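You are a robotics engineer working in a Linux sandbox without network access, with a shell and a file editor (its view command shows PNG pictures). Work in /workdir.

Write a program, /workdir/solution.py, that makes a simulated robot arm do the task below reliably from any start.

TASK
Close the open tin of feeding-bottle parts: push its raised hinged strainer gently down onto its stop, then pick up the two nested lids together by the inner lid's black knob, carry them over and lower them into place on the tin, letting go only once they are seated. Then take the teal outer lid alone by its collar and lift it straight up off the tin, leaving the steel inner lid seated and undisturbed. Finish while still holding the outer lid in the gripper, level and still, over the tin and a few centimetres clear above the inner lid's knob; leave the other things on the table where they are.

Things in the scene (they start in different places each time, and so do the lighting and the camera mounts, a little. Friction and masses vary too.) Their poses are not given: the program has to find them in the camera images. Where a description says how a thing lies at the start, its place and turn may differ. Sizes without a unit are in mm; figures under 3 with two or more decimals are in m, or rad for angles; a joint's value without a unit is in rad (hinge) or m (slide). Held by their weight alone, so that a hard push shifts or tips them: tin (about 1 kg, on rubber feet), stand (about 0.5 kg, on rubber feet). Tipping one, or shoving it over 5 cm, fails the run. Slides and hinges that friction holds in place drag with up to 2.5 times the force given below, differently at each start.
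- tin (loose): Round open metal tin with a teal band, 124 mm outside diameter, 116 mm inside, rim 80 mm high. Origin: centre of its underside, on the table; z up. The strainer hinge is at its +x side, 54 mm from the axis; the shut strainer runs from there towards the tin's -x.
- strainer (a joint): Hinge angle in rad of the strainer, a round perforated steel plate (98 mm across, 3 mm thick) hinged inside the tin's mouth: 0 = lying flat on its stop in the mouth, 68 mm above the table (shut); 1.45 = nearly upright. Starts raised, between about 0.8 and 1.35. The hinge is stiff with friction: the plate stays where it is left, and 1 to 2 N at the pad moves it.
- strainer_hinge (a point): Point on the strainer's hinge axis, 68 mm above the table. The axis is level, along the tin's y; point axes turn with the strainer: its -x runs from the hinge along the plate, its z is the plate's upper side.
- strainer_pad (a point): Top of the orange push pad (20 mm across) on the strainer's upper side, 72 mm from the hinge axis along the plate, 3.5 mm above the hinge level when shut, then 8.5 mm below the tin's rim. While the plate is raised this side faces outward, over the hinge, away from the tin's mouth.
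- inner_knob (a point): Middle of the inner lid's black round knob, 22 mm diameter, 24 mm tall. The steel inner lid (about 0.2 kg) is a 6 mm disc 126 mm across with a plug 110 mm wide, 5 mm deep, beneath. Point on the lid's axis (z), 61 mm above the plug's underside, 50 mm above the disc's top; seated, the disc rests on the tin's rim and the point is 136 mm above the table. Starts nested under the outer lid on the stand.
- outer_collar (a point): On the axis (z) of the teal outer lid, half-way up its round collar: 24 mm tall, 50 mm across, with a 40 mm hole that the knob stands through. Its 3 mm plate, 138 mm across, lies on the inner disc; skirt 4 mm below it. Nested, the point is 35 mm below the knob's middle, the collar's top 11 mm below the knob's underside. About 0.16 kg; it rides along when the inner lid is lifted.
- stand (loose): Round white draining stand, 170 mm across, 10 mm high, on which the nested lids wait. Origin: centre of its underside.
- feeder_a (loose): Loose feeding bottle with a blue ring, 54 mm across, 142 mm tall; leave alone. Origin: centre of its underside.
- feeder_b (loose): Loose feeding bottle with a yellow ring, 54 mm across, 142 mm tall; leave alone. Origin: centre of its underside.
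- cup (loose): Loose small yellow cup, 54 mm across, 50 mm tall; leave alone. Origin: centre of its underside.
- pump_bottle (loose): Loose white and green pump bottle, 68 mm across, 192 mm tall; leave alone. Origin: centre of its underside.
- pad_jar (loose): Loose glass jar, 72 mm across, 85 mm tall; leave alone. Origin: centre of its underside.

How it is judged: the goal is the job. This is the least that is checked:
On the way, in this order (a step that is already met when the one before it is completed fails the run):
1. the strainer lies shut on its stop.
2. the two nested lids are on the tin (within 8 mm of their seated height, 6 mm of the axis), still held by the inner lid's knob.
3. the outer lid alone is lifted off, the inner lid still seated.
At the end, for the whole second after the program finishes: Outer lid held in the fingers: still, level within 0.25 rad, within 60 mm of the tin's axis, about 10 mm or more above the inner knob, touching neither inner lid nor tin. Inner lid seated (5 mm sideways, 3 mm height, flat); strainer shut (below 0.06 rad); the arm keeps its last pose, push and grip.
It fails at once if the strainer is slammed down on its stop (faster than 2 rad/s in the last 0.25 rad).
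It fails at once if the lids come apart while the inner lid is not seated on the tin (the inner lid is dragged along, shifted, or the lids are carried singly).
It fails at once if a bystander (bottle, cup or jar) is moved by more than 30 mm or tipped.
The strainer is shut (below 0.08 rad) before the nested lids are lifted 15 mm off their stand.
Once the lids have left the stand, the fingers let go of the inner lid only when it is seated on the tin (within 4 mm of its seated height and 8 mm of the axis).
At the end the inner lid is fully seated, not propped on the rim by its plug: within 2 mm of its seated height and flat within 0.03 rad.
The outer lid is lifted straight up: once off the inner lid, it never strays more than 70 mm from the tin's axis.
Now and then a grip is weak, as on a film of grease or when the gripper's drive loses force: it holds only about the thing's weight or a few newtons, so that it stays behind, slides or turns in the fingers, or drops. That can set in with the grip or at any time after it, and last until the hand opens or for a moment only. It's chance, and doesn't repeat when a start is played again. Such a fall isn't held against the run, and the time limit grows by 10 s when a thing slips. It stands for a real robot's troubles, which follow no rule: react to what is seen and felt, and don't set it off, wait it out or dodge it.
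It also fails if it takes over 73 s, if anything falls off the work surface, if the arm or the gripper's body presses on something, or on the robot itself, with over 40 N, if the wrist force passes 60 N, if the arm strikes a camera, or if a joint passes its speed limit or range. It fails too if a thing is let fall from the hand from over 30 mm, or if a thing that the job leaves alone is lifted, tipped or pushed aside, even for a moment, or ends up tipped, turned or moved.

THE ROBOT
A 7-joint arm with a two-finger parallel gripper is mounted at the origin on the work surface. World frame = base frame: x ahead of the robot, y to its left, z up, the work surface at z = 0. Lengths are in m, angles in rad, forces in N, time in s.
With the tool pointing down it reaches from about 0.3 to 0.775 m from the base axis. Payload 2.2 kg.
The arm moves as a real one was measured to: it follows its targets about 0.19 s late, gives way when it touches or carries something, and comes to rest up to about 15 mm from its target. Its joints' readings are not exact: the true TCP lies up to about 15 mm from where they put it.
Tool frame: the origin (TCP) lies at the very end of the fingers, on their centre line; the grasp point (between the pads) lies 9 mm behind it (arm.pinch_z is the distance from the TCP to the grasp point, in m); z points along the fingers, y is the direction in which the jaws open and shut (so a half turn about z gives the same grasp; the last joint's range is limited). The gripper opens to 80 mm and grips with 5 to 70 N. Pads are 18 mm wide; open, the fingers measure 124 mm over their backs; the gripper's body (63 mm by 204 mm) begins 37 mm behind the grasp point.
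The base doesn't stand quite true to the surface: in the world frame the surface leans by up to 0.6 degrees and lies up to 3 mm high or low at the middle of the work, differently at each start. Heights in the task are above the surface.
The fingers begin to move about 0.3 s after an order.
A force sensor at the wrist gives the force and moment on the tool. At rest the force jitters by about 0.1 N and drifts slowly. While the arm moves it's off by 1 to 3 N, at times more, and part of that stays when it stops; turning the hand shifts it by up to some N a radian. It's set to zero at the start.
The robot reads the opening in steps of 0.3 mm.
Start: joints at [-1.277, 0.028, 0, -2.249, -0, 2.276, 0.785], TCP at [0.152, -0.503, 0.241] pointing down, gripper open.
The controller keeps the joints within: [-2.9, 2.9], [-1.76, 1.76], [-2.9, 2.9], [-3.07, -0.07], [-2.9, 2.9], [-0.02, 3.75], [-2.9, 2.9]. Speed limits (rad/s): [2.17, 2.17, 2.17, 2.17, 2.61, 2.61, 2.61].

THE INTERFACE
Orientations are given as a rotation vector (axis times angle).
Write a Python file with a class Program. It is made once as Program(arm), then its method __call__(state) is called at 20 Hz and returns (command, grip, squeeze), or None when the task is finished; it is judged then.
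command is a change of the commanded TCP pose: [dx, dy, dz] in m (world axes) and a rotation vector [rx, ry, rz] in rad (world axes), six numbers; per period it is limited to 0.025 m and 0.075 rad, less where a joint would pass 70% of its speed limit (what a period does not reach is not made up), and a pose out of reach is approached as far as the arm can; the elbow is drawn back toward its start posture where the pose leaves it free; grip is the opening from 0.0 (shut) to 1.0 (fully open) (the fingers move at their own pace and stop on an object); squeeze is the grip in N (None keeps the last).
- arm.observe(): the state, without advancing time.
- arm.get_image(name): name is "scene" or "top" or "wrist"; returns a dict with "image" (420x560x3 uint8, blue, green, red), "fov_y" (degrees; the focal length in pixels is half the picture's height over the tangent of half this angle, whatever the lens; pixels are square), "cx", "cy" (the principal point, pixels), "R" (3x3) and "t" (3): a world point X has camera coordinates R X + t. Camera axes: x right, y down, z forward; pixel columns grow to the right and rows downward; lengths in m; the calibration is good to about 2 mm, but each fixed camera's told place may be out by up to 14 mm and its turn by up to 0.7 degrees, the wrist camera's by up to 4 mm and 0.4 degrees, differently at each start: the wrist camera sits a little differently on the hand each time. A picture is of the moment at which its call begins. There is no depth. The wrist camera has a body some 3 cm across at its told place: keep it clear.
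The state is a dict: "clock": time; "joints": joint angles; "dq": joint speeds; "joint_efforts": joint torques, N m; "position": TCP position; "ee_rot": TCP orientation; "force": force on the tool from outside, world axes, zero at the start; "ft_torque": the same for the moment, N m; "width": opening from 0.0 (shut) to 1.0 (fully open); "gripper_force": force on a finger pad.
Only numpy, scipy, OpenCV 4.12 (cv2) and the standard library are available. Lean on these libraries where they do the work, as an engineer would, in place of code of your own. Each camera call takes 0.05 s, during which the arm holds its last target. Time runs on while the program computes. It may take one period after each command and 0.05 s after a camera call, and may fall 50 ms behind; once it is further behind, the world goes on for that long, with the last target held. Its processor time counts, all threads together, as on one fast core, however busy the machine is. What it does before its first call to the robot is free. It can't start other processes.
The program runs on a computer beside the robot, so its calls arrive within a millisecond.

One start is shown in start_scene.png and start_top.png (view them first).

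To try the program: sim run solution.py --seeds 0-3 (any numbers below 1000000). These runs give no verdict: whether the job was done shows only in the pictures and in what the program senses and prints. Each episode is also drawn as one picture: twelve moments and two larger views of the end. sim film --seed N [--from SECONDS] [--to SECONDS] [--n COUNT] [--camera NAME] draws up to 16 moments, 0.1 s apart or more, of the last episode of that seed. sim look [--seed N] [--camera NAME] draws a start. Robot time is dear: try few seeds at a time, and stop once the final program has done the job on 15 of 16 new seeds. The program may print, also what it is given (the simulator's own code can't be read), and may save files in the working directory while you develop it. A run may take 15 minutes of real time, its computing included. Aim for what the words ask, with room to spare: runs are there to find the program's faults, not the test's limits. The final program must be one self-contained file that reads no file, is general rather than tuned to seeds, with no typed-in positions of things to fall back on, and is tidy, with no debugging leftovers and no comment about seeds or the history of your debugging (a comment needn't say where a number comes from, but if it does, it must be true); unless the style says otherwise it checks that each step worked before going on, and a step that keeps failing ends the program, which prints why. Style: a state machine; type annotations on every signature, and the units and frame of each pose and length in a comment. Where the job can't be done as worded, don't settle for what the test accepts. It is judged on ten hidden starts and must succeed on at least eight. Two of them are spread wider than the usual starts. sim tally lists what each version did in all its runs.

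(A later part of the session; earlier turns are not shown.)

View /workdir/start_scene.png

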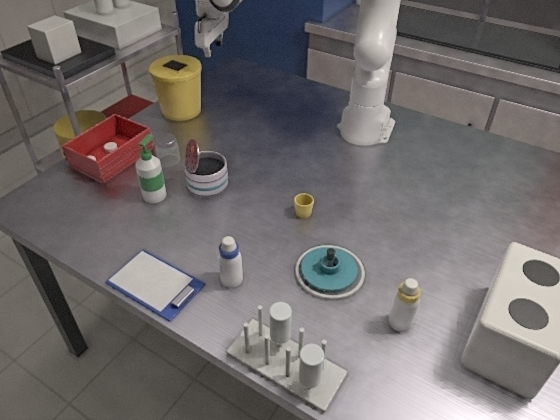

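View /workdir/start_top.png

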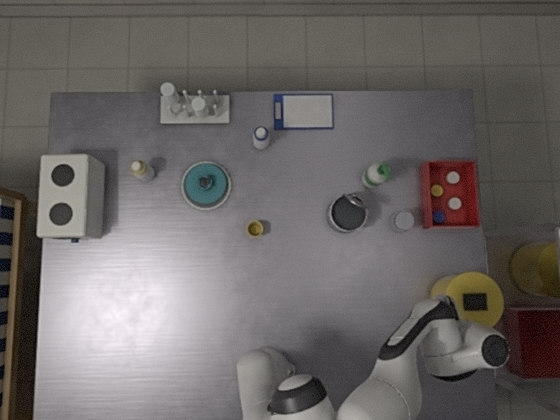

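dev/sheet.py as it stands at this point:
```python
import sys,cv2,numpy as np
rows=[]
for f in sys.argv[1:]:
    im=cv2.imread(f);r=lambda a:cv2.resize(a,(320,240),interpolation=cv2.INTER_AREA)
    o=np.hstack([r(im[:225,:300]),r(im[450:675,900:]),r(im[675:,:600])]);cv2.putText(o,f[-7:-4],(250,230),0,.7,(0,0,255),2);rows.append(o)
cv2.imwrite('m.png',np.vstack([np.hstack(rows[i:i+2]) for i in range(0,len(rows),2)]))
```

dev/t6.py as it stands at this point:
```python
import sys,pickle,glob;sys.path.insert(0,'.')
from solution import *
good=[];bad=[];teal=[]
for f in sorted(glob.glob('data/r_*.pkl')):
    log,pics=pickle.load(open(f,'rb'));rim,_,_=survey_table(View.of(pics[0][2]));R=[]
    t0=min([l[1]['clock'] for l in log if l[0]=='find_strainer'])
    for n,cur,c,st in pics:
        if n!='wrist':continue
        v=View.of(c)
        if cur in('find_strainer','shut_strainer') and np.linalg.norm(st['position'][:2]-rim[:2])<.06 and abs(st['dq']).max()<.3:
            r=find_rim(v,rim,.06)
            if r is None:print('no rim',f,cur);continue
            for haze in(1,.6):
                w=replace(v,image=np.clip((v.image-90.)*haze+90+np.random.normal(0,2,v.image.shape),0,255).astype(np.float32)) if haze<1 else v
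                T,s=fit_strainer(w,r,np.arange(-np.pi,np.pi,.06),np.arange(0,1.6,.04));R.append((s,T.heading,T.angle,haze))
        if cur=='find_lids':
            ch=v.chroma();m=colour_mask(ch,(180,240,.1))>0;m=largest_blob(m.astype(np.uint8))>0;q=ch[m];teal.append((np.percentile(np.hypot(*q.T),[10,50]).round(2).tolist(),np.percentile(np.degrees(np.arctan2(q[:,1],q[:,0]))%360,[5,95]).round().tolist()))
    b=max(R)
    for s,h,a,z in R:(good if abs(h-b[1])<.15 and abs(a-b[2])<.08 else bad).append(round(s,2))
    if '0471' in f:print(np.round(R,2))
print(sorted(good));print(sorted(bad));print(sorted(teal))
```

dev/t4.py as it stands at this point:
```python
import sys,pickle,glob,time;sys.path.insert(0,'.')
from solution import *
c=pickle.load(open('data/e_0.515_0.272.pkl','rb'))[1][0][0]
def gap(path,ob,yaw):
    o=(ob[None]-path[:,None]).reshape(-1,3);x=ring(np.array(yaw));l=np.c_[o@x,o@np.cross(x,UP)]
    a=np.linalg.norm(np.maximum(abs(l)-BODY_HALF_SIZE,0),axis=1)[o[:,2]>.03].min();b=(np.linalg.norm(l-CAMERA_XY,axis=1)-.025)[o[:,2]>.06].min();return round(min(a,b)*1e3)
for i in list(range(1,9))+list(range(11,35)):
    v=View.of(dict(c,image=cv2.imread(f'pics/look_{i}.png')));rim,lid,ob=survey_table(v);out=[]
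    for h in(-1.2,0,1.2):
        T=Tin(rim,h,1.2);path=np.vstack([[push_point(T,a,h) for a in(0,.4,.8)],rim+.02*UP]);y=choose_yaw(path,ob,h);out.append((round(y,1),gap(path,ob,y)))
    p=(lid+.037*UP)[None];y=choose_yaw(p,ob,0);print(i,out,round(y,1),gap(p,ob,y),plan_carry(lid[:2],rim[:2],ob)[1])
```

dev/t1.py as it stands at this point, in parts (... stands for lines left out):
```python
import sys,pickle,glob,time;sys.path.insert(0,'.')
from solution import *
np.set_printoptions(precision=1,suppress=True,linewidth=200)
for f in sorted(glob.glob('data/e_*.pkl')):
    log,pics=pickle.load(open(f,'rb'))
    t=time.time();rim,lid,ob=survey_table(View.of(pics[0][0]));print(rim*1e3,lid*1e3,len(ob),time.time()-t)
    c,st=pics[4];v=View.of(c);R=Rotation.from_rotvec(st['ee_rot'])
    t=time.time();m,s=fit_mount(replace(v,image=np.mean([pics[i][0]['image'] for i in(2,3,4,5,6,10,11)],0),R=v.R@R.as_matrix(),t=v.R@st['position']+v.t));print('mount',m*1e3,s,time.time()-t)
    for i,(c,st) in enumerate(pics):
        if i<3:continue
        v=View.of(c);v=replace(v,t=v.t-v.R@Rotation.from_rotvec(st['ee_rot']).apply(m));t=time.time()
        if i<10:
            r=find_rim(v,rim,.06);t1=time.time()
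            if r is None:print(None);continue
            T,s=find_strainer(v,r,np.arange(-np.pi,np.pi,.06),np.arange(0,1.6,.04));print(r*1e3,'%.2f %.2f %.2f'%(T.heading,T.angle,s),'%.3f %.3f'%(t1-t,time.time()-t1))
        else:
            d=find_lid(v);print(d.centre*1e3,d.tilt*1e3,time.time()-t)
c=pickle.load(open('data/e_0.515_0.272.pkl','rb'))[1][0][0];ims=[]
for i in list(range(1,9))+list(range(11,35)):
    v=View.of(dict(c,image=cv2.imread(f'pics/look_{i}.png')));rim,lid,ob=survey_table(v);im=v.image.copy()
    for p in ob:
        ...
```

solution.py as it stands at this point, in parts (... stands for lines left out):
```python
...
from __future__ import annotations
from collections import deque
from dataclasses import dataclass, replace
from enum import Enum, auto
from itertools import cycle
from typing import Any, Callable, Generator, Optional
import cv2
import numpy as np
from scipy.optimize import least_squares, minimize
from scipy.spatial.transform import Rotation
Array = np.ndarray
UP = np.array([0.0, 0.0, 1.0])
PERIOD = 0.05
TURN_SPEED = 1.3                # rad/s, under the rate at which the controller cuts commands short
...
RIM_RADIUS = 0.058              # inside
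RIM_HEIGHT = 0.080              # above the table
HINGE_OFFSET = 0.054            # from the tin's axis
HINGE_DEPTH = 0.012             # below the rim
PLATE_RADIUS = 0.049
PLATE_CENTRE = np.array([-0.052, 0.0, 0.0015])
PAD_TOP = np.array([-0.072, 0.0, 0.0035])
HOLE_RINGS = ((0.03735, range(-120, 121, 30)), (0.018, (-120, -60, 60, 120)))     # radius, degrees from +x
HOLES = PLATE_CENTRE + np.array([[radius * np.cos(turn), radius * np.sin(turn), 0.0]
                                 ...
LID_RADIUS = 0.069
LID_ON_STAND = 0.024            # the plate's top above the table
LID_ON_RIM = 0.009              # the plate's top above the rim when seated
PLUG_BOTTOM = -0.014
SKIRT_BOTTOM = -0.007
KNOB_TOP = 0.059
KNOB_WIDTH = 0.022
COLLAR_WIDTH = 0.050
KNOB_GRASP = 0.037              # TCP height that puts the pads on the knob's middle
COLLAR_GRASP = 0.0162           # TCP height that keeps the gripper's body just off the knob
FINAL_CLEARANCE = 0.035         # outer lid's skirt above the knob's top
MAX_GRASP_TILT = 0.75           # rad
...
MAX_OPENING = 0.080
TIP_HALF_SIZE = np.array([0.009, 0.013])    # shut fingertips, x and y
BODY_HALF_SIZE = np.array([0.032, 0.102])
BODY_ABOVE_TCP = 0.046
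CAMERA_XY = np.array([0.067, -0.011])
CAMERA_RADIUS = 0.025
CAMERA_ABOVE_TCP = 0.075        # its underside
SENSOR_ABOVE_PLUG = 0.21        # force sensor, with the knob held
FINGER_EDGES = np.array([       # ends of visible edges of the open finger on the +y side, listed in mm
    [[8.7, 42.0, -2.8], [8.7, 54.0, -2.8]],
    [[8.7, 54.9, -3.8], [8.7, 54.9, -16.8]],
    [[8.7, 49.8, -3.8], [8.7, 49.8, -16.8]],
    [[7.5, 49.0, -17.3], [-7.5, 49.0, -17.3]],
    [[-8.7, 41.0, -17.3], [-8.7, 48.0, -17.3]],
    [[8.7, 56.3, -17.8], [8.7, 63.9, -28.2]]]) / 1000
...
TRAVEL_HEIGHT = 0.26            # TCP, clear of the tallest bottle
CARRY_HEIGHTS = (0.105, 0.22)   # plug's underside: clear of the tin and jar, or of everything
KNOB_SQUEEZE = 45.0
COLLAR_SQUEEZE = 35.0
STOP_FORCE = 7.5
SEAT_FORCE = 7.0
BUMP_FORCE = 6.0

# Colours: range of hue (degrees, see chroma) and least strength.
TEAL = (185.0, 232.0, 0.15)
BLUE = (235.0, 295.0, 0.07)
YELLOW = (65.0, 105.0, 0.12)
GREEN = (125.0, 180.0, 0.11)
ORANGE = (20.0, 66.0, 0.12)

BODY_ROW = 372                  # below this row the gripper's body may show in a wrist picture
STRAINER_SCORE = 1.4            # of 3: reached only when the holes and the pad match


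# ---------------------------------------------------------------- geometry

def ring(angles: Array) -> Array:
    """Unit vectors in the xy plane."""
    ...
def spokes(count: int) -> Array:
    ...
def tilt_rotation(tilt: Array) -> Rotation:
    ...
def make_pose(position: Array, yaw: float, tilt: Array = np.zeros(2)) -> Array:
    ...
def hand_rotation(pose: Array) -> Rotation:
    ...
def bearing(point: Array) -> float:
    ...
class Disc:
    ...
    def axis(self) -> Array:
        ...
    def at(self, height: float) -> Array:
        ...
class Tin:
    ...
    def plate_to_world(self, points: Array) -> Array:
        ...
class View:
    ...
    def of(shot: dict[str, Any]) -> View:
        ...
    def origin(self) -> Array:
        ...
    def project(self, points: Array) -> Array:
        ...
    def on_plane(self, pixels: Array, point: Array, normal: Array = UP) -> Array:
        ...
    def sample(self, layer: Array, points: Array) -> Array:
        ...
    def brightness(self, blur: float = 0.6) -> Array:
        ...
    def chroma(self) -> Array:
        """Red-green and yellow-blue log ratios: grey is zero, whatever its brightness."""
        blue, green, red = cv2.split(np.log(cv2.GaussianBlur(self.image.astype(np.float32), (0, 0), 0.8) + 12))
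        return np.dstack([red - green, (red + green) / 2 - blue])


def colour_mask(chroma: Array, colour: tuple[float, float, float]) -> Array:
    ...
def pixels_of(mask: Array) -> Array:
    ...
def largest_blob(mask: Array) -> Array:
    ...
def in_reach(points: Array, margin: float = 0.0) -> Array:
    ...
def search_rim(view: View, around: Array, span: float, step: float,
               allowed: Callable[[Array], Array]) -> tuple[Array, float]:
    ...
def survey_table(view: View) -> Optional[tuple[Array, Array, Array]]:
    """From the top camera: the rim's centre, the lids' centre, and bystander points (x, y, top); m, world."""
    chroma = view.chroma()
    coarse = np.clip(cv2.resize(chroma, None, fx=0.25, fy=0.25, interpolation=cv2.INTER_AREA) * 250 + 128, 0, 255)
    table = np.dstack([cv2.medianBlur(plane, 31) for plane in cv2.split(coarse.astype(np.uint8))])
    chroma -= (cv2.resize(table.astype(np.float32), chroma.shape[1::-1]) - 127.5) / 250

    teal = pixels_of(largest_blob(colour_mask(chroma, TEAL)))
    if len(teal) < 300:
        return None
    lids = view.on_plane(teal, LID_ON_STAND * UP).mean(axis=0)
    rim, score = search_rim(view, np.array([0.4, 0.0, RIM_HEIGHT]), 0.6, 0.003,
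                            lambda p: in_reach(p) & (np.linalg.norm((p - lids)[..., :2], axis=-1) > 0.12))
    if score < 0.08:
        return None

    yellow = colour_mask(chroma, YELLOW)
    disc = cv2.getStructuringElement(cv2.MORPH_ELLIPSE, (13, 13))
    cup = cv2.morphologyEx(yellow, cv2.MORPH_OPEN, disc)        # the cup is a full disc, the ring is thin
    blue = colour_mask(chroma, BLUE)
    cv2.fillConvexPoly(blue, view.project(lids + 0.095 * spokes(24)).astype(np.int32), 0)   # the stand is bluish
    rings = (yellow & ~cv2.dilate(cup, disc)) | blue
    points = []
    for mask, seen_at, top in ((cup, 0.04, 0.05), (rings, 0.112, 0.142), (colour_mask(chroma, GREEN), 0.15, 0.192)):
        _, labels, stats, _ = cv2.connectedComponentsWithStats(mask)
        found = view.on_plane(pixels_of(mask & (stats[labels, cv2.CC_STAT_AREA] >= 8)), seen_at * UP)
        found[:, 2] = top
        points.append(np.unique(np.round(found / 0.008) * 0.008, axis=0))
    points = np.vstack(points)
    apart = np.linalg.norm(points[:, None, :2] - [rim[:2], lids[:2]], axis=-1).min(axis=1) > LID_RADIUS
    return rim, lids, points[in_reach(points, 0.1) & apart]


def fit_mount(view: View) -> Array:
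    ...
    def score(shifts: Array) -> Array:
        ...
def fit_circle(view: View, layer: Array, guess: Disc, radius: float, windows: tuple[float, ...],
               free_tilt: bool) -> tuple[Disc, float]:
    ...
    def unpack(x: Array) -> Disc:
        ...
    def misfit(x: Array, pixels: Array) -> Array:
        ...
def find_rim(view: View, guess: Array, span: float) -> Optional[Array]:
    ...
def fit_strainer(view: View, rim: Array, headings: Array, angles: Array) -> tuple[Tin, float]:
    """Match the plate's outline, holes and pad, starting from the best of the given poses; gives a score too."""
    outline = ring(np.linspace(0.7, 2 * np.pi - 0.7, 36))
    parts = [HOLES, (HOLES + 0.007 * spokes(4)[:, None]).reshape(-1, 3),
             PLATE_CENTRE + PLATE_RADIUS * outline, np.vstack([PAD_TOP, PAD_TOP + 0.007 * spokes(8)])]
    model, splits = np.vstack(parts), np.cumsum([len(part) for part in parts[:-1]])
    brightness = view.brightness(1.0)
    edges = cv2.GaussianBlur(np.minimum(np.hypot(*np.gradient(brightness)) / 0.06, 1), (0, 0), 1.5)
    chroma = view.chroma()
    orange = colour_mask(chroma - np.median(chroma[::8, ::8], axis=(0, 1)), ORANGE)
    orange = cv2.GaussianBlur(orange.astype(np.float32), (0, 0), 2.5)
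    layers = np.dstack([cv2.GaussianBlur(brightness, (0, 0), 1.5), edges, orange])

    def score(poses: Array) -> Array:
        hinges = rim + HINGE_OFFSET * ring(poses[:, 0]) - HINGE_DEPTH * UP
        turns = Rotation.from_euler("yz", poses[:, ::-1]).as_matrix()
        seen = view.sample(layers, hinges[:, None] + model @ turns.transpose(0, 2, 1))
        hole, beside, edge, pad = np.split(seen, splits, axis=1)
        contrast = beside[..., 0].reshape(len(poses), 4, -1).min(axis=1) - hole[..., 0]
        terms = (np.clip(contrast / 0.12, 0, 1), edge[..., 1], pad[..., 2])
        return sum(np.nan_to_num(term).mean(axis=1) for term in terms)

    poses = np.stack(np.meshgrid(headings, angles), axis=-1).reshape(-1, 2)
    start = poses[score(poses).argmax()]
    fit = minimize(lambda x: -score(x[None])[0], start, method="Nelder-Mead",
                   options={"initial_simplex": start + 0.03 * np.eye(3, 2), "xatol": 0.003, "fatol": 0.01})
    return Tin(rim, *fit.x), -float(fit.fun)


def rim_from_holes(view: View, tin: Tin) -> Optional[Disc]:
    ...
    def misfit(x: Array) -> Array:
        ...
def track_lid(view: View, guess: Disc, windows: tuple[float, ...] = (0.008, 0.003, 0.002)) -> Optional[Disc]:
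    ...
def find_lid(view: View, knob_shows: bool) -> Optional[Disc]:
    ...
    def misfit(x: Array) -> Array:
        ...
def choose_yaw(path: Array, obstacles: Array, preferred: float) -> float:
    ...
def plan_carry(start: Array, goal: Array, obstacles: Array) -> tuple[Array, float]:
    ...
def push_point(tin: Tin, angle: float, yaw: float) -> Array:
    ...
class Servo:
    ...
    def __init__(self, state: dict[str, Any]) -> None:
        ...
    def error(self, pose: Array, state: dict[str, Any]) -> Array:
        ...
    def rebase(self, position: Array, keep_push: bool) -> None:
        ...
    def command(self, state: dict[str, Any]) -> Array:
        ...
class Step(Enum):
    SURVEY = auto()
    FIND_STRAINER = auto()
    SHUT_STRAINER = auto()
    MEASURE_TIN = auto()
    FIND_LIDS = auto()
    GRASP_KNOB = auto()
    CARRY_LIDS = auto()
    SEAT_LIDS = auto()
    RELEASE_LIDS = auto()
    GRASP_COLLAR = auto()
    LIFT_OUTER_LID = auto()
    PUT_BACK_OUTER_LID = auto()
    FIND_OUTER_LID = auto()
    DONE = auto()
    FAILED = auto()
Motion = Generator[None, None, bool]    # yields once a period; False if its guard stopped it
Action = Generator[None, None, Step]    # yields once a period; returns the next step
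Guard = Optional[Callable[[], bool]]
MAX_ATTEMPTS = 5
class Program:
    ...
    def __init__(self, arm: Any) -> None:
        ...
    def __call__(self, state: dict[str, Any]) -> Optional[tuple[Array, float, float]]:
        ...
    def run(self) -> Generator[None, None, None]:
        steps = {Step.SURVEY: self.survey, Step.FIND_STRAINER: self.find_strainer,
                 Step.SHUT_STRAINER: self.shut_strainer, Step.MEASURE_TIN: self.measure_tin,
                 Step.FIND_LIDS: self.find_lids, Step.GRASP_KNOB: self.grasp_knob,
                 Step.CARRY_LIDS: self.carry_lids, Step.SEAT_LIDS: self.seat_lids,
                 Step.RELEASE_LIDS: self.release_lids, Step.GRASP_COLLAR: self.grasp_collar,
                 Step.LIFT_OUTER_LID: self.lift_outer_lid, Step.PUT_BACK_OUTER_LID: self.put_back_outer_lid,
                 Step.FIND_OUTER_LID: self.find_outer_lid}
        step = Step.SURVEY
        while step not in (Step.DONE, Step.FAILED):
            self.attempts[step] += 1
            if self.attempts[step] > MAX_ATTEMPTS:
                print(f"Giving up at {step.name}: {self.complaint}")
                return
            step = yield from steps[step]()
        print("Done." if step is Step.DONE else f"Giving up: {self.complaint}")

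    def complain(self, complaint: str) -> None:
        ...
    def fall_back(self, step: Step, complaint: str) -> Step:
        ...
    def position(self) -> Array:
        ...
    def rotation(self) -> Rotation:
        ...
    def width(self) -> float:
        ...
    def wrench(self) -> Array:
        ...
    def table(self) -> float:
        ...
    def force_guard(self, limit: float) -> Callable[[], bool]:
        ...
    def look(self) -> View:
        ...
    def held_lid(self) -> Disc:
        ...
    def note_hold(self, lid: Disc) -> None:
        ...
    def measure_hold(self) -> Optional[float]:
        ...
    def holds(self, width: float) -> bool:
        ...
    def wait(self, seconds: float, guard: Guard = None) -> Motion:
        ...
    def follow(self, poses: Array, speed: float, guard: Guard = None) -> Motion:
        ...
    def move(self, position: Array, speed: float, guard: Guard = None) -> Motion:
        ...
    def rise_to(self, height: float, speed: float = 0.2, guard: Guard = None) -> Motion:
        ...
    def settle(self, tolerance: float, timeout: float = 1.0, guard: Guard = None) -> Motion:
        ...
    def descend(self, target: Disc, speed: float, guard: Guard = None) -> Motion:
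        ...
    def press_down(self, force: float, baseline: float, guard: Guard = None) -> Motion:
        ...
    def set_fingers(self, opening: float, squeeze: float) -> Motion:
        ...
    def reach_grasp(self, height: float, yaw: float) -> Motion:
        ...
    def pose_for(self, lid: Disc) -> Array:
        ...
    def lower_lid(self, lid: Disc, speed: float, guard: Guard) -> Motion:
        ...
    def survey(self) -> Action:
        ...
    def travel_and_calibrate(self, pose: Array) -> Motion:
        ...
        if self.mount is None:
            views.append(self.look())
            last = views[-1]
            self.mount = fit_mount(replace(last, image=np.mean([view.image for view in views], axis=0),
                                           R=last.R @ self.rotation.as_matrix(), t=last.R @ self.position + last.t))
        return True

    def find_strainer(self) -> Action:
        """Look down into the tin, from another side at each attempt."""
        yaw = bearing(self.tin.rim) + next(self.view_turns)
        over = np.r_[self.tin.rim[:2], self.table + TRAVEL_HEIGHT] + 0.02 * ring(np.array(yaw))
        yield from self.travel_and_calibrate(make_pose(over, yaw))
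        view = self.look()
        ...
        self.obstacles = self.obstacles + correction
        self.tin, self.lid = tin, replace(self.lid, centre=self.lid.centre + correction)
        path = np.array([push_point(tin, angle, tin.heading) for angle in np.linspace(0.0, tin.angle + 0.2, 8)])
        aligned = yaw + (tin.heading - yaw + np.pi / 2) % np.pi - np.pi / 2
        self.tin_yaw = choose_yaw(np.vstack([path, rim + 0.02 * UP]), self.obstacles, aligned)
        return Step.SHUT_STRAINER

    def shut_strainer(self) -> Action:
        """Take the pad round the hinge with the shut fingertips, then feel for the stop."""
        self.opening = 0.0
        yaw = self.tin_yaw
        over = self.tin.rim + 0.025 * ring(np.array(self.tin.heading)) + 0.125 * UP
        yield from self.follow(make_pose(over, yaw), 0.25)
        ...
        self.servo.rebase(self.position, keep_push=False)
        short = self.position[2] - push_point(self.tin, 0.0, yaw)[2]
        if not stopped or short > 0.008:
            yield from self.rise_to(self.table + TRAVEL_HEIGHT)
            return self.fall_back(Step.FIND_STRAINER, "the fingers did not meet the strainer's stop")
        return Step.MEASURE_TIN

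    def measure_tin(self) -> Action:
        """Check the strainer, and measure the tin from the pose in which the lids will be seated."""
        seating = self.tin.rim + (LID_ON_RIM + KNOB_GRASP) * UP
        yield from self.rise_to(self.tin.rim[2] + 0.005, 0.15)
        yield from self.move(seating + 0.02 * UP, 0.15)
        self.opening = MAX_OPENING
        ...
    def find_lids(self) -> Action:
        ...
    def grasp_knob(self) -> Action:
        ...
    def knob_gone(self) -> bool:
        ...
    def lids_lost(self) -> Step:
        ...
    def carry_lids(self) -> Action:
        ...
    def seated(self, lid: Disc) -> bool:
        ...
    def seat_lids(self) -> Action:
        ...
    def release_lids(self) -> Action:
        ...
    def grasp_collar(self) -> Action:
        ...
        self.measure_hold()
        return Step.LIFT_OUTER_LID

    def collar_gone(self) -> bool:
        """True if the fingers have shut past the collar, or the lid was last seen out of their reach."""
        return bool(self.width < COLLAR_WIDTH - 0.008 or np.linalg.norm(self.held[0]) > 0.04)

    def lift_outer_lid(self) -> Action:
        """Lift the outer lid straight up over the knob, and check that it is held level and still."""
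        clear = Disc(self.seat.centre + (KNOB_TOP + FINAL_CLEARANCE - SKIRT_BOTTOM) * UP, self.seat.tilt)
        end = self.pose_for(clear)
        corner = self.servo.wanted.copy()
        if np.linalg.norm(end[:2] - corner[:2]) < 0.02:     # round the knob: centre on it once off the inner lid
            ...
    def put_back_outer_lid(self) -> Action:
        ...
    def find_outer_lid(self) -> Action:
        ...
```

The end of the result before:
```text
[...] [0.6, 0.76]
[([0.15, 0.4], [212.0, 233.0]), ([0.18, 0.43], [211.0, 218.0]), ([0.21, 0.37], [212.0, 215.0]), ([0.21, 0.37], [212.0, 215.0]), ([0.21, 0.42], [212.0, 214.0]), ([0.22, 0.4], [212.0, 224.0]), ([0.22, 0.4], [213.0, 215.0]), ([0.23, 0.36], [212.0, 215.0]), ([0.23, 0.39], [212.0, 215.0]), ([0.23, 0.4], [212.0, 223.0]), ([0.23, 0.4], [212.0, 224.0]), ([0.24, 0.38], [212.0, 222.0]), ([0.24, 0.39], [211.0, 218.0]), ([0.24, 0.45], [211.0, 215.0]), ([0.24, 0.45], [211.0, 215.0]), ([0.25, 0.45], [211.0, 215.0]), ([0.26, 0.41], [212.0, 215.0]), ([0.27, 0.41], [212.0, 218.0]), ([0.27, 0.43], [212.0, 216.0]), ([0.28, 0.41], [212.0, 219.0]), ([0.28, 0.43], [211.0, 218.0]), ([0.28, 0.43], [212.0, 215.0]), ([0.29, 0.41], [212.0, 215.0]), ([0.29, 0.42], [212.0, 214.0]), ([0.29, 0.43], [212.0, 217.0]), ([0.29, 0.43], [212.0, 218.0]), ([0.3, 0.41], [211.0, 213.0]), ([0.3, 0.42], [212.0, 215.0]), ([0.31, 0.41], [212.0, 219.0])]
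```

```bash
cd /workdir; cat > dev/t7.py <<'E'
import sys,pickle,glob,collections;sys.path.insert(0,'.')
from solution import *
rng=np.random.default_rng(1)
def aug(im,k):
    im=im.astype(np.float32)
    im={'haze':lambda:(im-100)*.55+100,'dark':lambda:im*.5,'bright':lambda:im*1.5,'warm':lambda:((im-100)*.75+100)*[.91,1,1.08],'cold':lambda:((im-100)*.75+100)*[1.09,1,.93]}[k]()
    return np.clip(im+rng.normal(0,2,im.shape),0,255).astype(np.uint8)
K=('haze','dark','bright','warm','cold');E=collections.defaultdict(list)
for f in sorted(glob.glob('data/r_*.pkl')):
    log,pics=pickle.load(open(f,'rb'));v=View.of(pics[0][2]);rim,lid,ob=survey_table(v)
    for k in K:
        r=survey_table(replace(v,image=np.mean([aug(p[2]['image'],k) for p in pics[:3]],0)))
        E['survey',k].append(np.inf if r is None else max(np.linalg.norm(r[0]-rim),np.linalg.norm(r[1]-lid)))
    done=set()
    for n,cur,c,st in pics:
        if n!='wrist' or cur in done:continue
        v=View.of(c)
        if cur=='find_lids':fn=lambda v:getattr(find_lid(v,True),'centre',None)
        elif cur in('seat_lids','lift_outer_lid'):
            g=find_lid(v,False);fn=lambda v:getattr(track_lid(v,g),'centre',None)
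        elif cur=='shut_strainer':fn=lambda v:find_rim(v,rim,.06)
        elif cur=='measure_tin':
            def fn(v):
                r=find_rim(v,np.r_[st['position'][:2],.083],.02)
                if r is None:return None
                T,s=fit_strainer(v,r,np.arange(-1.6,1.6,.04),np.arange(0,.6,.03));return getattr(rim_from_holes(v,T),'centre',None)
        else:continue
        done.add(cur);b=fn(v)
        if b is None:continue
        for k in K:
            r=fn(replace(v,image=aug(v.image,k)));E[cur,k].append(np.inf if r is None else np.linalg.norm(r-b))
for k,e in sorted(E.items()):
    e=np.array(e);print(k,len(e),'fail',np.isinf(e).sum(),'max mm %.1f'%(e[np.isfinite(e)].max()*1e3))
log,pics=pickle.load(open('data/e_0.515_0.272.pkl','rb'))
for c,st in pics[3:10]:
    v=View.of(c);T,s=fit_strainer(v,find_rim(v,np.array([.515,.27,.085]),.06),np.arange(-np.pi,np.pi,.06),np.arange(0,1.6,.04));print('%.2f %.2f %.2f'%(T.heading,T.angle,s),end=' | ')
E
python3 dev/t7.py
```

```text
('find_lids', 'bright') 17 fail 0 max mm 0.8
('find_lids', 'cold') 17 fail 0 max mm 2.0
('find_lids', 'dark') 17 fail 0 max mm 1.2
('find_lids', 'haze') 17 fail 0 max mm 1.4
('find_lids', 'warm') 17 fail 4 max mm 6.1
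('lift_outer_lid', 'bright') 15 fail 0 max mm 0.3
('lift_outer_lid', 'cold') 15 fail 0 max mm 1.8
('lift_outer_lid', 'dark') 15 fail 0 max mm 0.4
('lift_outer_lid', 'haze') 15 fail 0 max mm 0.5
('lift_outer_lid', 'warm') 15 fail 0 max mm 0.3
('measure_tin', 'bright') 17 fail 1 max mm 0.2
('measure_tin', 'cold') 17 fail 0 max mm 0.1
('measure_tin', 'dark') 17 fail 0 max mm 0.1
('measure_tin', 'haze') 17 fail 0 max mm 0.1
('measure_tin', 'warm') 17 fail 0 max mm 0.1
('seat_lids', 'bright') 15 fail 0 max mm 0.3
('seat_lids', 'cold') 15 fail 0 max mm 0.9
('seat_lids', 'dark') 15 fail 0 max mm 0.5
('seat_lids', 'haze') 15 fail 0 max mm 0.3
('seat_lids', 'warm') 15 fail 0 max mm 0.3
('shut_strainer', 'bright') 17 fail 2 max mm 0.8
('shut_strainer', 'cold') 17 fail 0 max mm 0.8
('shut_strainer', 'dark') 17 fail 0 max mm 0.8
('shut_strainer', 'haze') 17 fail 0 max mm 0.9
('shut_strainer', 'warm') 17 fail 0 max mm 0.8
('survey', 'bright') 18 fail 0 max mm 0.4
('survey', 'cold') 18 fail 0 max mm 1.5
('survey', 'dark') 18 fail 0 max mm 0.6
('survey', 'haze') 18 fail 1 max mm 2.5
('survey', 'warm') 18 fail 0 max mm 1.2
-1.14 1.25 1.43 | -1.14 1.25 1.47 | -1.17 1.24 2.56 | 1.65 0.87 0.81 | -1.19 1.25 1.44 | 0.94 0.97 0.88 | -1.15 1.25 2.61 |
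```

```bash
cd /workdir; python3 - <<'E'
s=open('solution.py').read()
def rep(a,b,n=1):
    global s
    assert s.count(a)==n,(a,s.count(a))
    s=s.replace(a,b)
rep("""    chroma = view.chroma()
    orange = colour_mask(chroma - np.median(chroma[::8, ::8], axis=(0, 1)), ORANGE)
    orange = cv2.GaussianBlur(orange.astype(np.float32), (0, 0), 2.5)
""","""    orange = cv2.GaussianBlur(colour_mask(view.chroma(), ORANGE).astype(np.float32), (0, 0), 2.5)
""")
rep("""        return np.dstack([red - green, (red + green) / 2 - blue])""","""        ratios = np.dstack([red - green, (red + green) / 2 - blue])
        return ratios - np.median(ratios[::4, np.r_[0:120:4, -120:0:4]], axis=(0, 1))""")
rep("log ratios: grey is zero, whatever its brightness.","log ratios, less those of the grey at the picture's sides.")
rep("TEAL = (185.0, 232.0, 0.15)","TEAL = (185.0, 232.0, 0.12)")
open('solution.py','w').write(s)
E
python3 dev/t7.py; echo; python3 dev/t6.py | sed -n '7,8p' | cut -c1-200; sed -i 's/m,s=fit_mount/s=0;m=fit_mount/; s/find_strainer/fit_strainer/; s/find_lid(v)/find_lid(v,True)/' dev/t1.py; python3 dev/t1.py >/dev/null
```

View /workdir/m.png

```text
('find_lids', 'bright') 17 fail 0 max mm 0.7
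('find_lids', 'cold') 17 fail 0 max mm 1.9
('find_lids', 'dark') 17 fail 0 max mm 1.2
('find_lids', 'haze') 17 fail 0 max mm 1.4
('find_lids', 'warm') 17 fail 0 max mm 5.8
('lift_outer_lid', 'bright') 15 fail 0 max mm 0.3
('lift_outer_lid', 'cold') 15 fail 0 max mm 1.8
('lift_outer_lid', 'dark') 15 fail 0 max mm 0.3
('lift_outer_lid', 'haze') 15 fail 0 max mm 0.4
('lift_outer_lid', 'warm') 15 fail 0 max mm 0.3
('measure_tin', 'bright') 17 fail 1 max mm 0.2
('measure_tin', 'cold') 17 fail 0 max mm 0.1
('measure_tin', 'dark') 17 fail 0 max mm 0.1
('measure_tin', 'haze') 17 fail 0 max mm 0.1
('measure_tin', 'warm') 17 fail 0 max mm 0.1
('seat_lids', 'bright') 15 fail 0 max mm 0.3
('seat_lids', 'cold') 15 fail 0 max mm 0.9
('seat_lids', 'dark') 15 fail 0 max mm 0.6
('seat_lids', 'haze') 15 fail 0 max mm 0.3
('seat_lids', 'warm') 15 fail 0 max mm 0.3
('shut_strainer', 'bright') 17 fail 2 max mm 0.8
('shut_strainer', 'cold') 17 fail 0 max mm 0.8
('shut_strainer', 'dark') 17 fail 0 max mm 0.8
('shut_strainer', 'haze') 17 fail 0 max mm 0.9
('shut_strainer', 'warm') 17 fail 0 max mm 0.8
('survey', 'bright') 18 fail 0 max mm 0.4
('survey', 'cold') 18 fail 0 max mm 1.4
('survey', 'dark') 18 fail 0 max mm 0.5
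('survey', 'haze') 18 fail 0 max mm 3.2
('survey', 'warm') 18 fail 0 max mm 0.7
-1.14 1.25 1.41 | -1.14 1.25 1.47 | -1.17 1.24 2.56 | 1.65 0.87 0.81 | -1.19 1.25 1.44 | 0.94 0.97 0.88 | -1.15 1.25 2.61 | 
[0.82, 0.84, 1.02, 1.2, 1.24, 1.38, 1.38, 1.42, 1.51, 1.52, 1.53, 1.54, 1.6, 1.62, 1.69, 1.7, 1.7, 1.72, 1.73, 1.93, 1.95, 1.98, 2.23, 2.25, 2.28, 2.29, 2.29, 2.31, 2.31, 2.31, 2.32, 2.39, 2.48, 2.49,
[0.61, 0.76]
```

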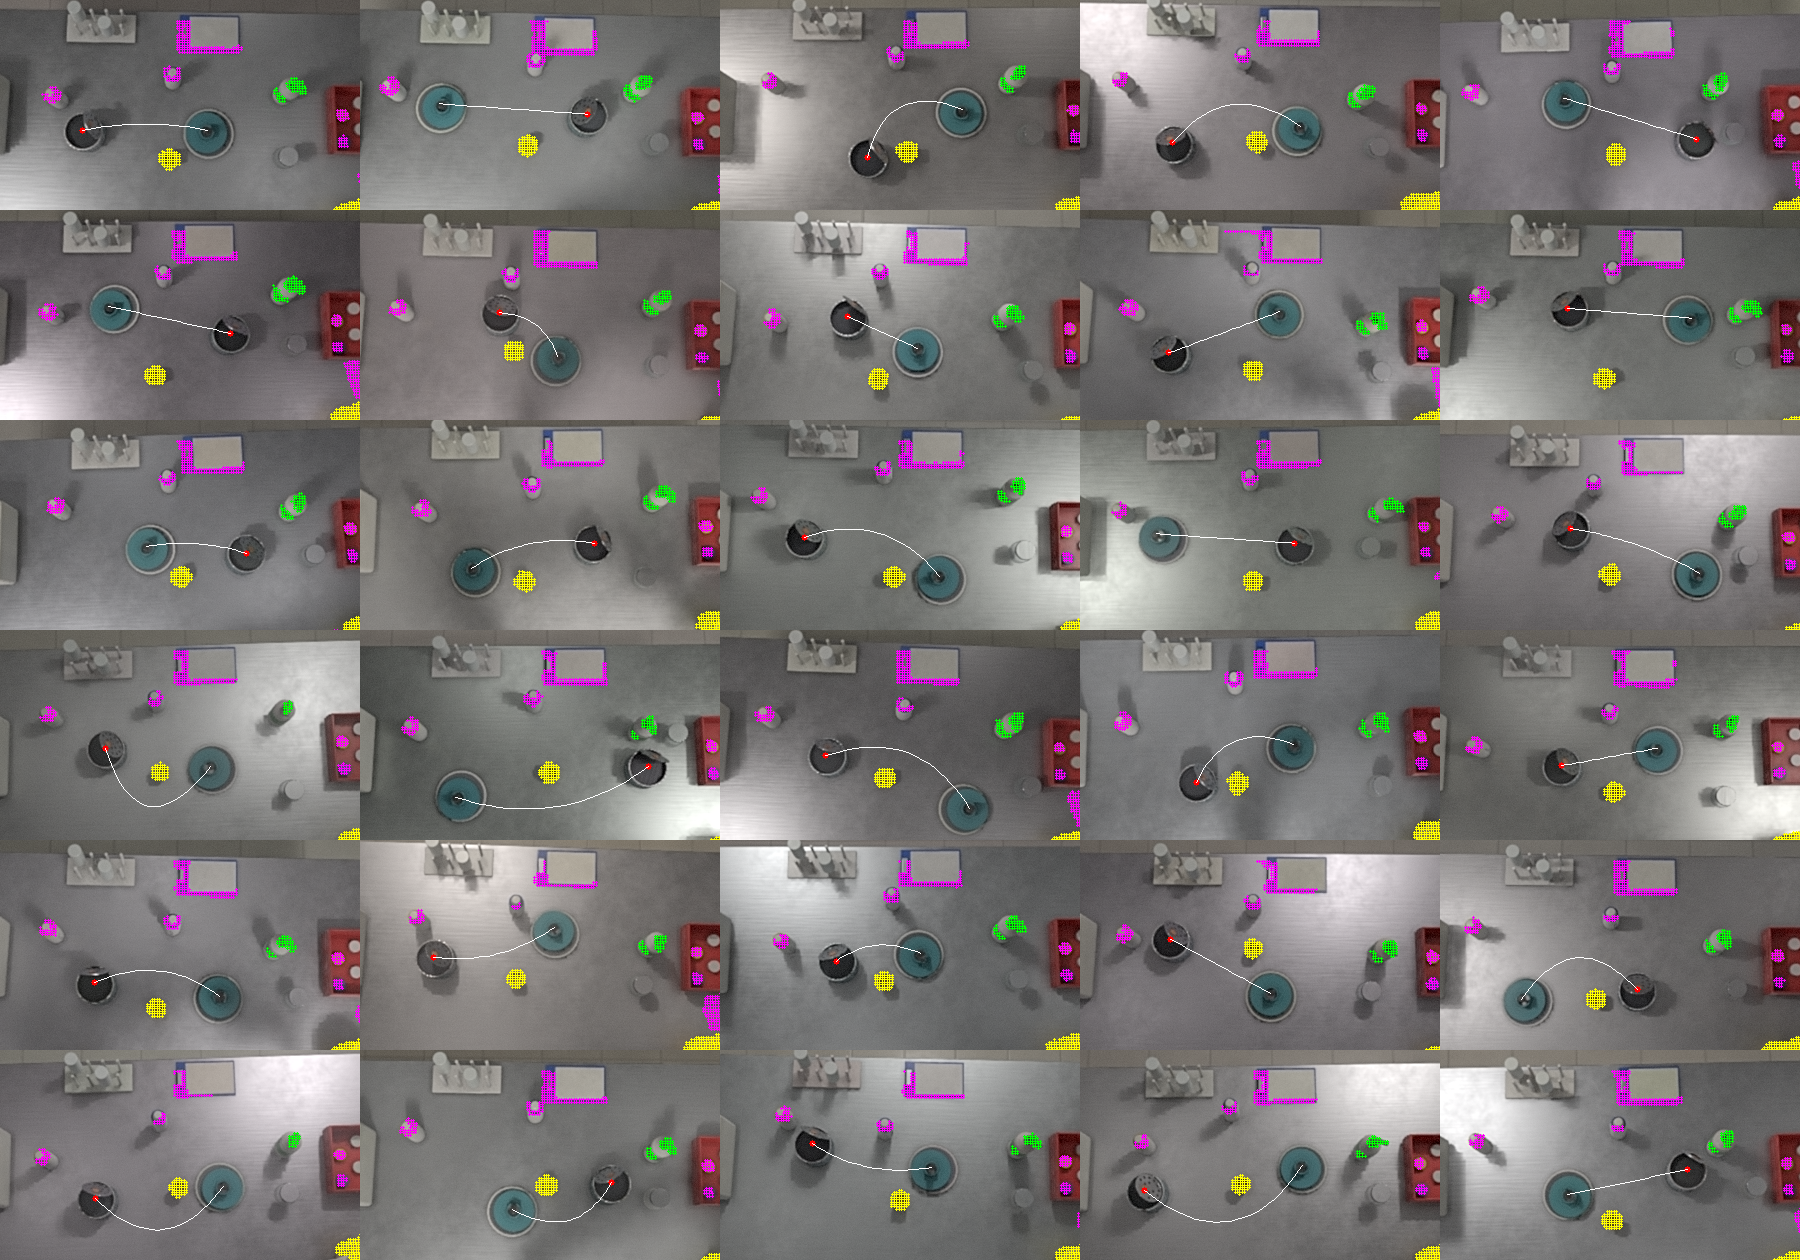

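```bash
cd /workdir; sed -i "s/# of 3: reached only when the holes and the pad match/# of 3: least match at which the strainer's pose is trusted/" solution.py; awk 'length>120' solution.py; md5sum solution.py; sim run solution.py --seeds 301 | grep -v drawn; sim run solution.py --seeds 400-407 | tee out.txt | grep -v -e drawn -e printed; python3 dev/sheet.py $(grep -o '/workdir/pics/film[^ ]*' out.txt)
```

View /workdir/m.png

```text
2aa6183680e4635ee9cad0619e6ce7f8  solution.py
seed 301: ran (38.75 s, 0.05 s of it while the program computed)
  peaks (forces smoothed over 0.04 s; joint_speed as a share of its limit): {'wrist_N': 9.8, 'joint_speed': 0.62}
  printed:
    Lids seated 1.5 mm off the tin's axis, -0.3 mm in height.
    Outer lid held 38 mm above the knob, tilted 0.009 rad.
    Done.
1 run
seed 400: ran (36.95 s, 0.05 s of it while the program computed)
  peaks (forces smoothed over 0.04 s; joint_speed as a share of its limit): {'wrist_N': 8.87, 'joint_speed': 0.43}
    Lids seated 2.2 mm off the tin's axis, -0.1 mm in height.
    Outer lid held 37 mm above the knob, tilted 0.004 rad.
    Done.
seed 401: ran (39.03 s, 0.08 s of it while the program computed)
  peaks (forces smoothed over 0.04 s; joint_speed as a share of its limit): {'wrist_N': 9.72, 'joint_speed': 0.53}
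    Lids seated 1.3 mm off the tin's axis, -0.0 mm in height.
    Outer lid held 37 mm above the knob, tilted 0.003 rad.
    Done.
seed 402: ran (37.87 s, 0.07 s of it while the program computed)
  peaks (forces smoothed over 0.04 s; joint_speed as a share of its limit): {'wrist_N': 9.39, 'joint_speed': 0.35}
    Lids seated 1.2 mm off the tin's axis, +0.0 mm in height.
    Outer lid held 37 mm above the knob, tilted 0.006 rad.
    Done.
seed 403: ran (36.91 s, 0.06 s of it while the program computed)
  peaks (forces smoothed over 0.04 s; joint_speed as a share of its limit): {'wrist_N': 8.69, 'joint_speed': 0.45}
    Lids seated 2.2 mm off the tin's axis, -0.1 mm in height.
    Outer lid held 37 mm above the knob, tilted 0.004 rad.
    Done.
seed 404: ran (38.3 s)
  peaks (forces smoothed over 0.04 s; joint_speed as a share of its limit): {'wrist_N': 7.3, 'joint_speed': 0.51}
    Lids seated 1.3 mm off the tin's axis, -0.0 mm in height.
    Outer lid held 37 mm above the knob, tilted 0.004 rad.
    Done.
seed 405: ran (38.25 s)
  peaks (forces smoothed over 0.04 s; joint_speed as a share of its limit): {'wrist_N': 9.62, 'joint_speed': 0.48}
    Lids seated 1.4 mm off the tin's axis, +0.2 mm in height.
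    Outer lid held 37 mm above the knob, tilted 0.003 rad.
    Done.
seed 406: ran (37.71 s, 0.06 s of it while the program computed)
  peaks (forces smoothed over 0.04 s; joint_speed as a share of its limit): {'wrist_N': 10.48, 'joint_speed': 0.33}
    Lids seated 1.1 mm off the tin's axis, +0.1 mm in height.
    Outer lid held 37 mm above the knob, tilted 0.002 rad.
    Done.
seed 407: ran (35.12 s, 0.07 s of it while the program computed)
  peaks (forces smoothed over 0.04 s; joint_speed as a share of its limit): {'wrist_N': 9.36, 'joint_speed': 0.35}
    Lids seated 1.6 mm off the tin's axis, +0.2 mm in height.
    Outer lid held 37 mm above the knob, tilted 0.001 rad.
    Done.
8 run
```

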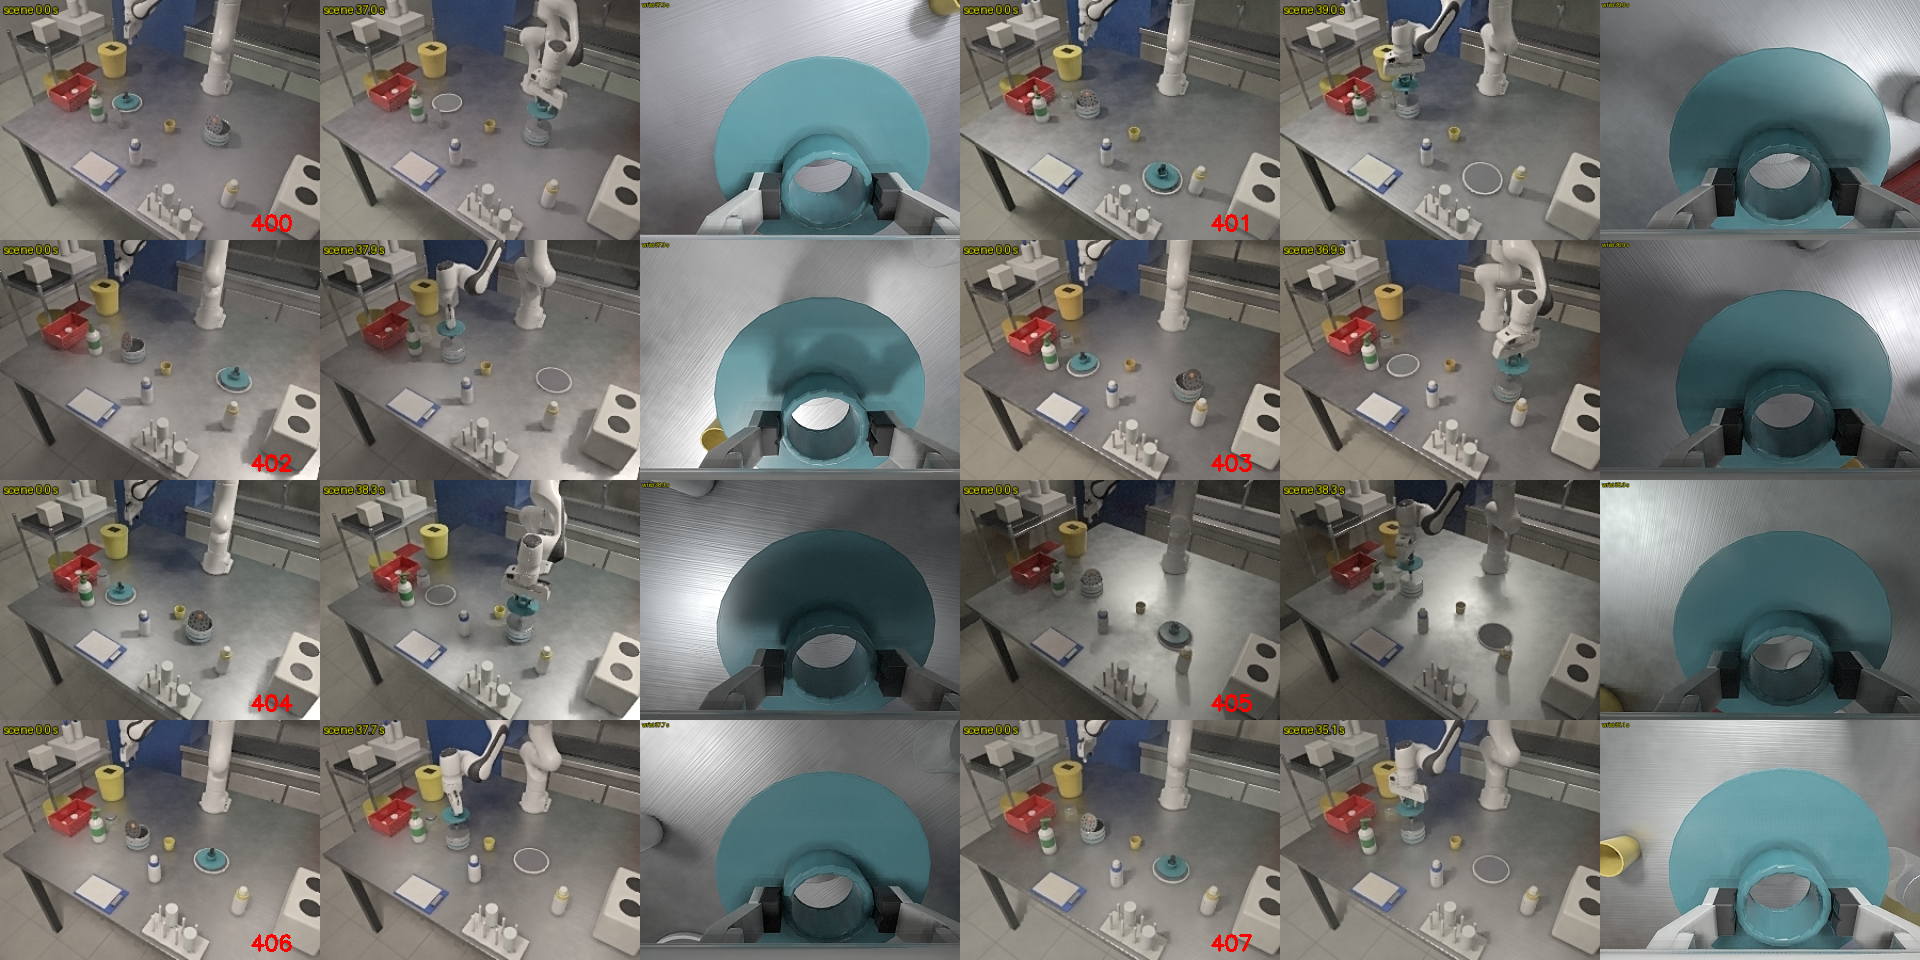

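```bash
cd /workdir; sim run solution.py --seeds 408-415 | tee out.txt | grep -v -e drawn -e printed; python3 dev/sheet.py $(grep -o '/workdir/pics/film[^ ]*' out.txt); md5sum solution.py; sim tally solution.py | tail -20; python3 - <<'E'
import ast
t=ast.parse(open('/workdir/solution.py').read())
print([n.name for n in ast.walk(t) if isinstance(n,ast.FunctionDef) and (n.returns is None or any(a.annotation is None and a.arg!='self' for a in n.args.args))])
E
grep -n -i -e seed -e 'open(' -e debug solution.py
```

View /workdir/m.png

```text
seed 408: ran (37.58 s, 0.07 s of it while the program computed)
  peaks (forces smoothed over 0.04 s; joint_speed as a share of its limit): {'wrist_N': 10.05, 'joint_speed': 0.48}
    Lids seated 0.5 mm off the tin's axis, +0.2 mm in height.
    Outer lid held 36 mm above the knob, tilted 0.007 rad.
    Done.
seed 409: ran (39.76 s, 0.06 s of it while the program computed)
  peaks (forces smoothed over 0.04 s; joint_speed as a share of its limit): {'wrist_N': 9.0, 'joint_speed': 0.49}
    Lids seated 0.9 mm off the tin's axis, +0.1 mm in height.
    Outer lid held 37 mm above the knob, tilted 0.002 rad.
    Done.
seed 410: ran (38.25 s, 0.05 s of it while the program computed)
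  peaks (forces smoothed over 0.04 s; joint_speed as a share of its limit): {'wrist_N': 9.23, 'joint_speed': 0.37}
    Lids seated 0.7 mm off the tin's axis, +0.2 mm in height.
    Outer lid held 37 mm above the knob, tilted 0.002 rad.
    Done.
seed 411: ran (36.71 s, 0.06 s of it while the program computed)
  peaks (forces smoothed over 0.04 s; joint_speed as a share of its limit): {'wrist_N': 9.03, 'joint_speed': 0.46}
    Lids seated 1.3 mm off the tin's axis, +0.1 mm in height.
    Outer lid held 37 mm above the knob, tilted 0.003 rad.
    Done.
seed 412: ran (34.85 s, 0.05 s of it while the program computed)
  peaks (forces smoothed over 0.04 s; joint_speed as a share of its limit): {'wrist_N': 7.89, 'joint_speed': 0.36}
    Lids seated 2.0 mm off the tin's axis, -0.1 mm in height.
    Outer lid held 37 mm above the knob, tilted 0.002 rad.
    Done.
seed 413: ran (36.81 s, 0.06 s of it while the program computed)
  peaks (forces smoothed over 0.04 s; joint_speed as a share of its limit): {'wrist_N': 9.26, 'joint_speed': 0.5}
    Lids seated 0.6 mm off the tin's axis, +0.1 mm in height.
    Outer lid held 37 mm above the knob, tilted 0.002 rad.
    Done.
seed 414: ran (34.77 s, 0.07 s of it while the program computed)
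  peaks (forces smoothed over 0.04 s; joint_speed as a share of its limit): {'wrist_N': 8.63, 'joint_speed': 0.29}
    Lids seated 2.2 mm off the tin's axis, +0.1 mm in height.
    Outer lid held 37 mm above the knob, tilted 0.004 rad.
    Done.
seed 415: ran (38.22 s, 0.07 s of it while the program computed)
  peaks (forces smoothed over 0.04 s; joint_speed as a share of its limit): {'wrist_N': 9.06, 'joint_speed': 0.35}
    Lids seated 2.1 mm off the tin's axis, -0.1 mm in height.
    Outer lid held 38 mm above the knob, tilted 0.006 rad.
    Done.
8 run
2aa6183680e4635ee9cad0619e6ce7f8  solution.py
versions 1-2: 4 runs
version 3, dev/devrun.py: 2 runs, on seeds 0-1; peak wrist force 12 N, highest fall 0 mm, largest shift of a thing to be left alone 0 mm
version 4, dev/devrun.py: 3 runs, on seeds 2-4; peak wrist force 9 N, highest fall 0 mm, largest shift of a thing to be left alone 0 mm
version 5, dev/devrun.py: 2 runs, on seeds 5-6; peak wrist force 11 N, highest fall 0 mm, largest shift of a thing to be left alone 0 mm
version 6, dev/devrun.py: 4 runs, on seeds 7-10; peak wrist force 11 N, highest fall 75 mm, largest shift of a thing to be left alone 1 mm
version 7, dev/devrun.py: 4 runs, on seeds 13,16,21,29; peak wrist force 10 N, highest fall 0 mm, largest shift of a thing to be left alone 0 mm
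version 8, solution.py: 16 runs, on seeds 100-115; peak wrist force 10 N, highest fall 1 mm, largest shift of a thing to be left alone 0 mm
version 9, dev/devrun.py: 1 runs, on seeds 112; peak wrist force 8 N, highest fall 0 mm, largest shift of a thing to be left alone 0 mm
version 10, solution.py: 9 runs, on seeds 112,200-207; peak wrist force 11 N, highest fall 0 mm, largest shift of a thing to be left alone 0 mm
version 11, dev/devrun.py: 1 runs, on seeds 207; peak wrist force 10 N, highest fall 0 mm, largest shift of a thing to be left alone 0 mm
version 12, solution.py: 8 runs, on seeds 300-307; peak wrist force 10 N, highest fall 0 mm, largest shift of a thing to be left alone 0 mm
version 13, dev/devrun.py: 1 runs, on seeds 301; peak wrist force 2 N, highest fall 0 mm, largest shift of a thing to be left alone 0 mm
version 14, solution.py as it stands: 17 runs, on seeds 301,400-415; peak wrist force 10 N, highest fall 1 mm, largest shift of a thing to be left alone 0 mm
[]
```

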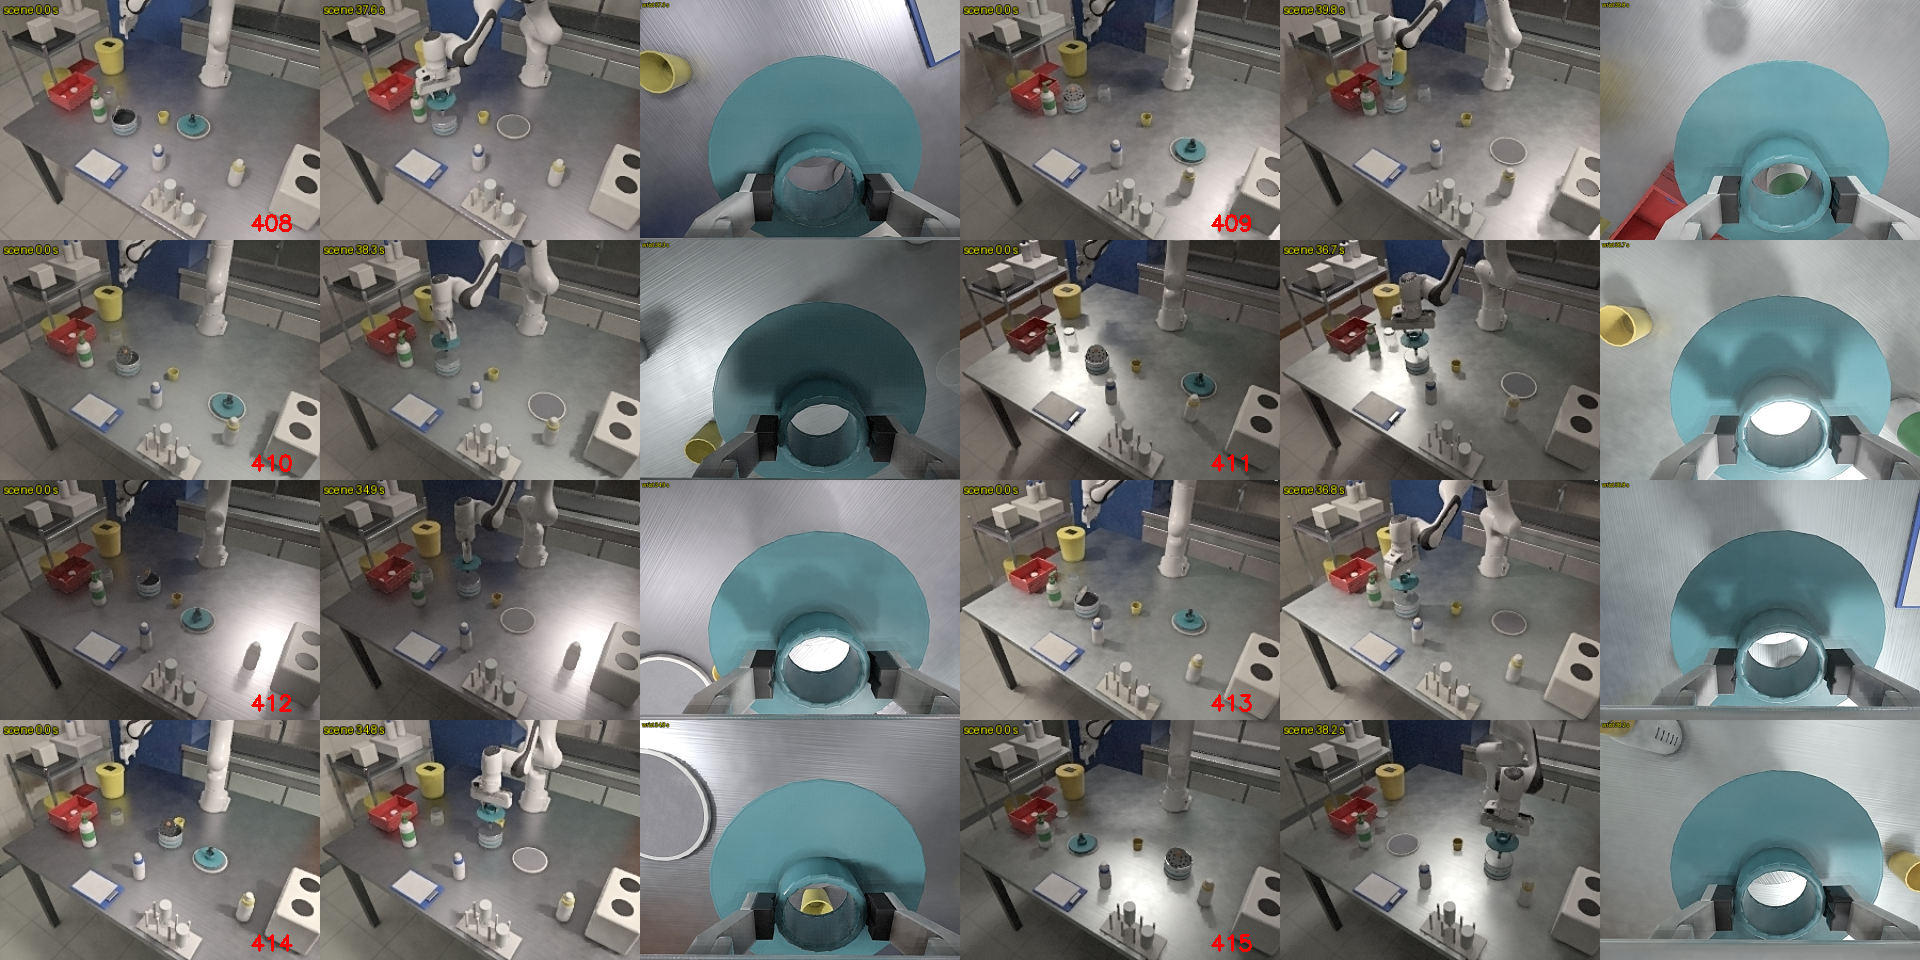

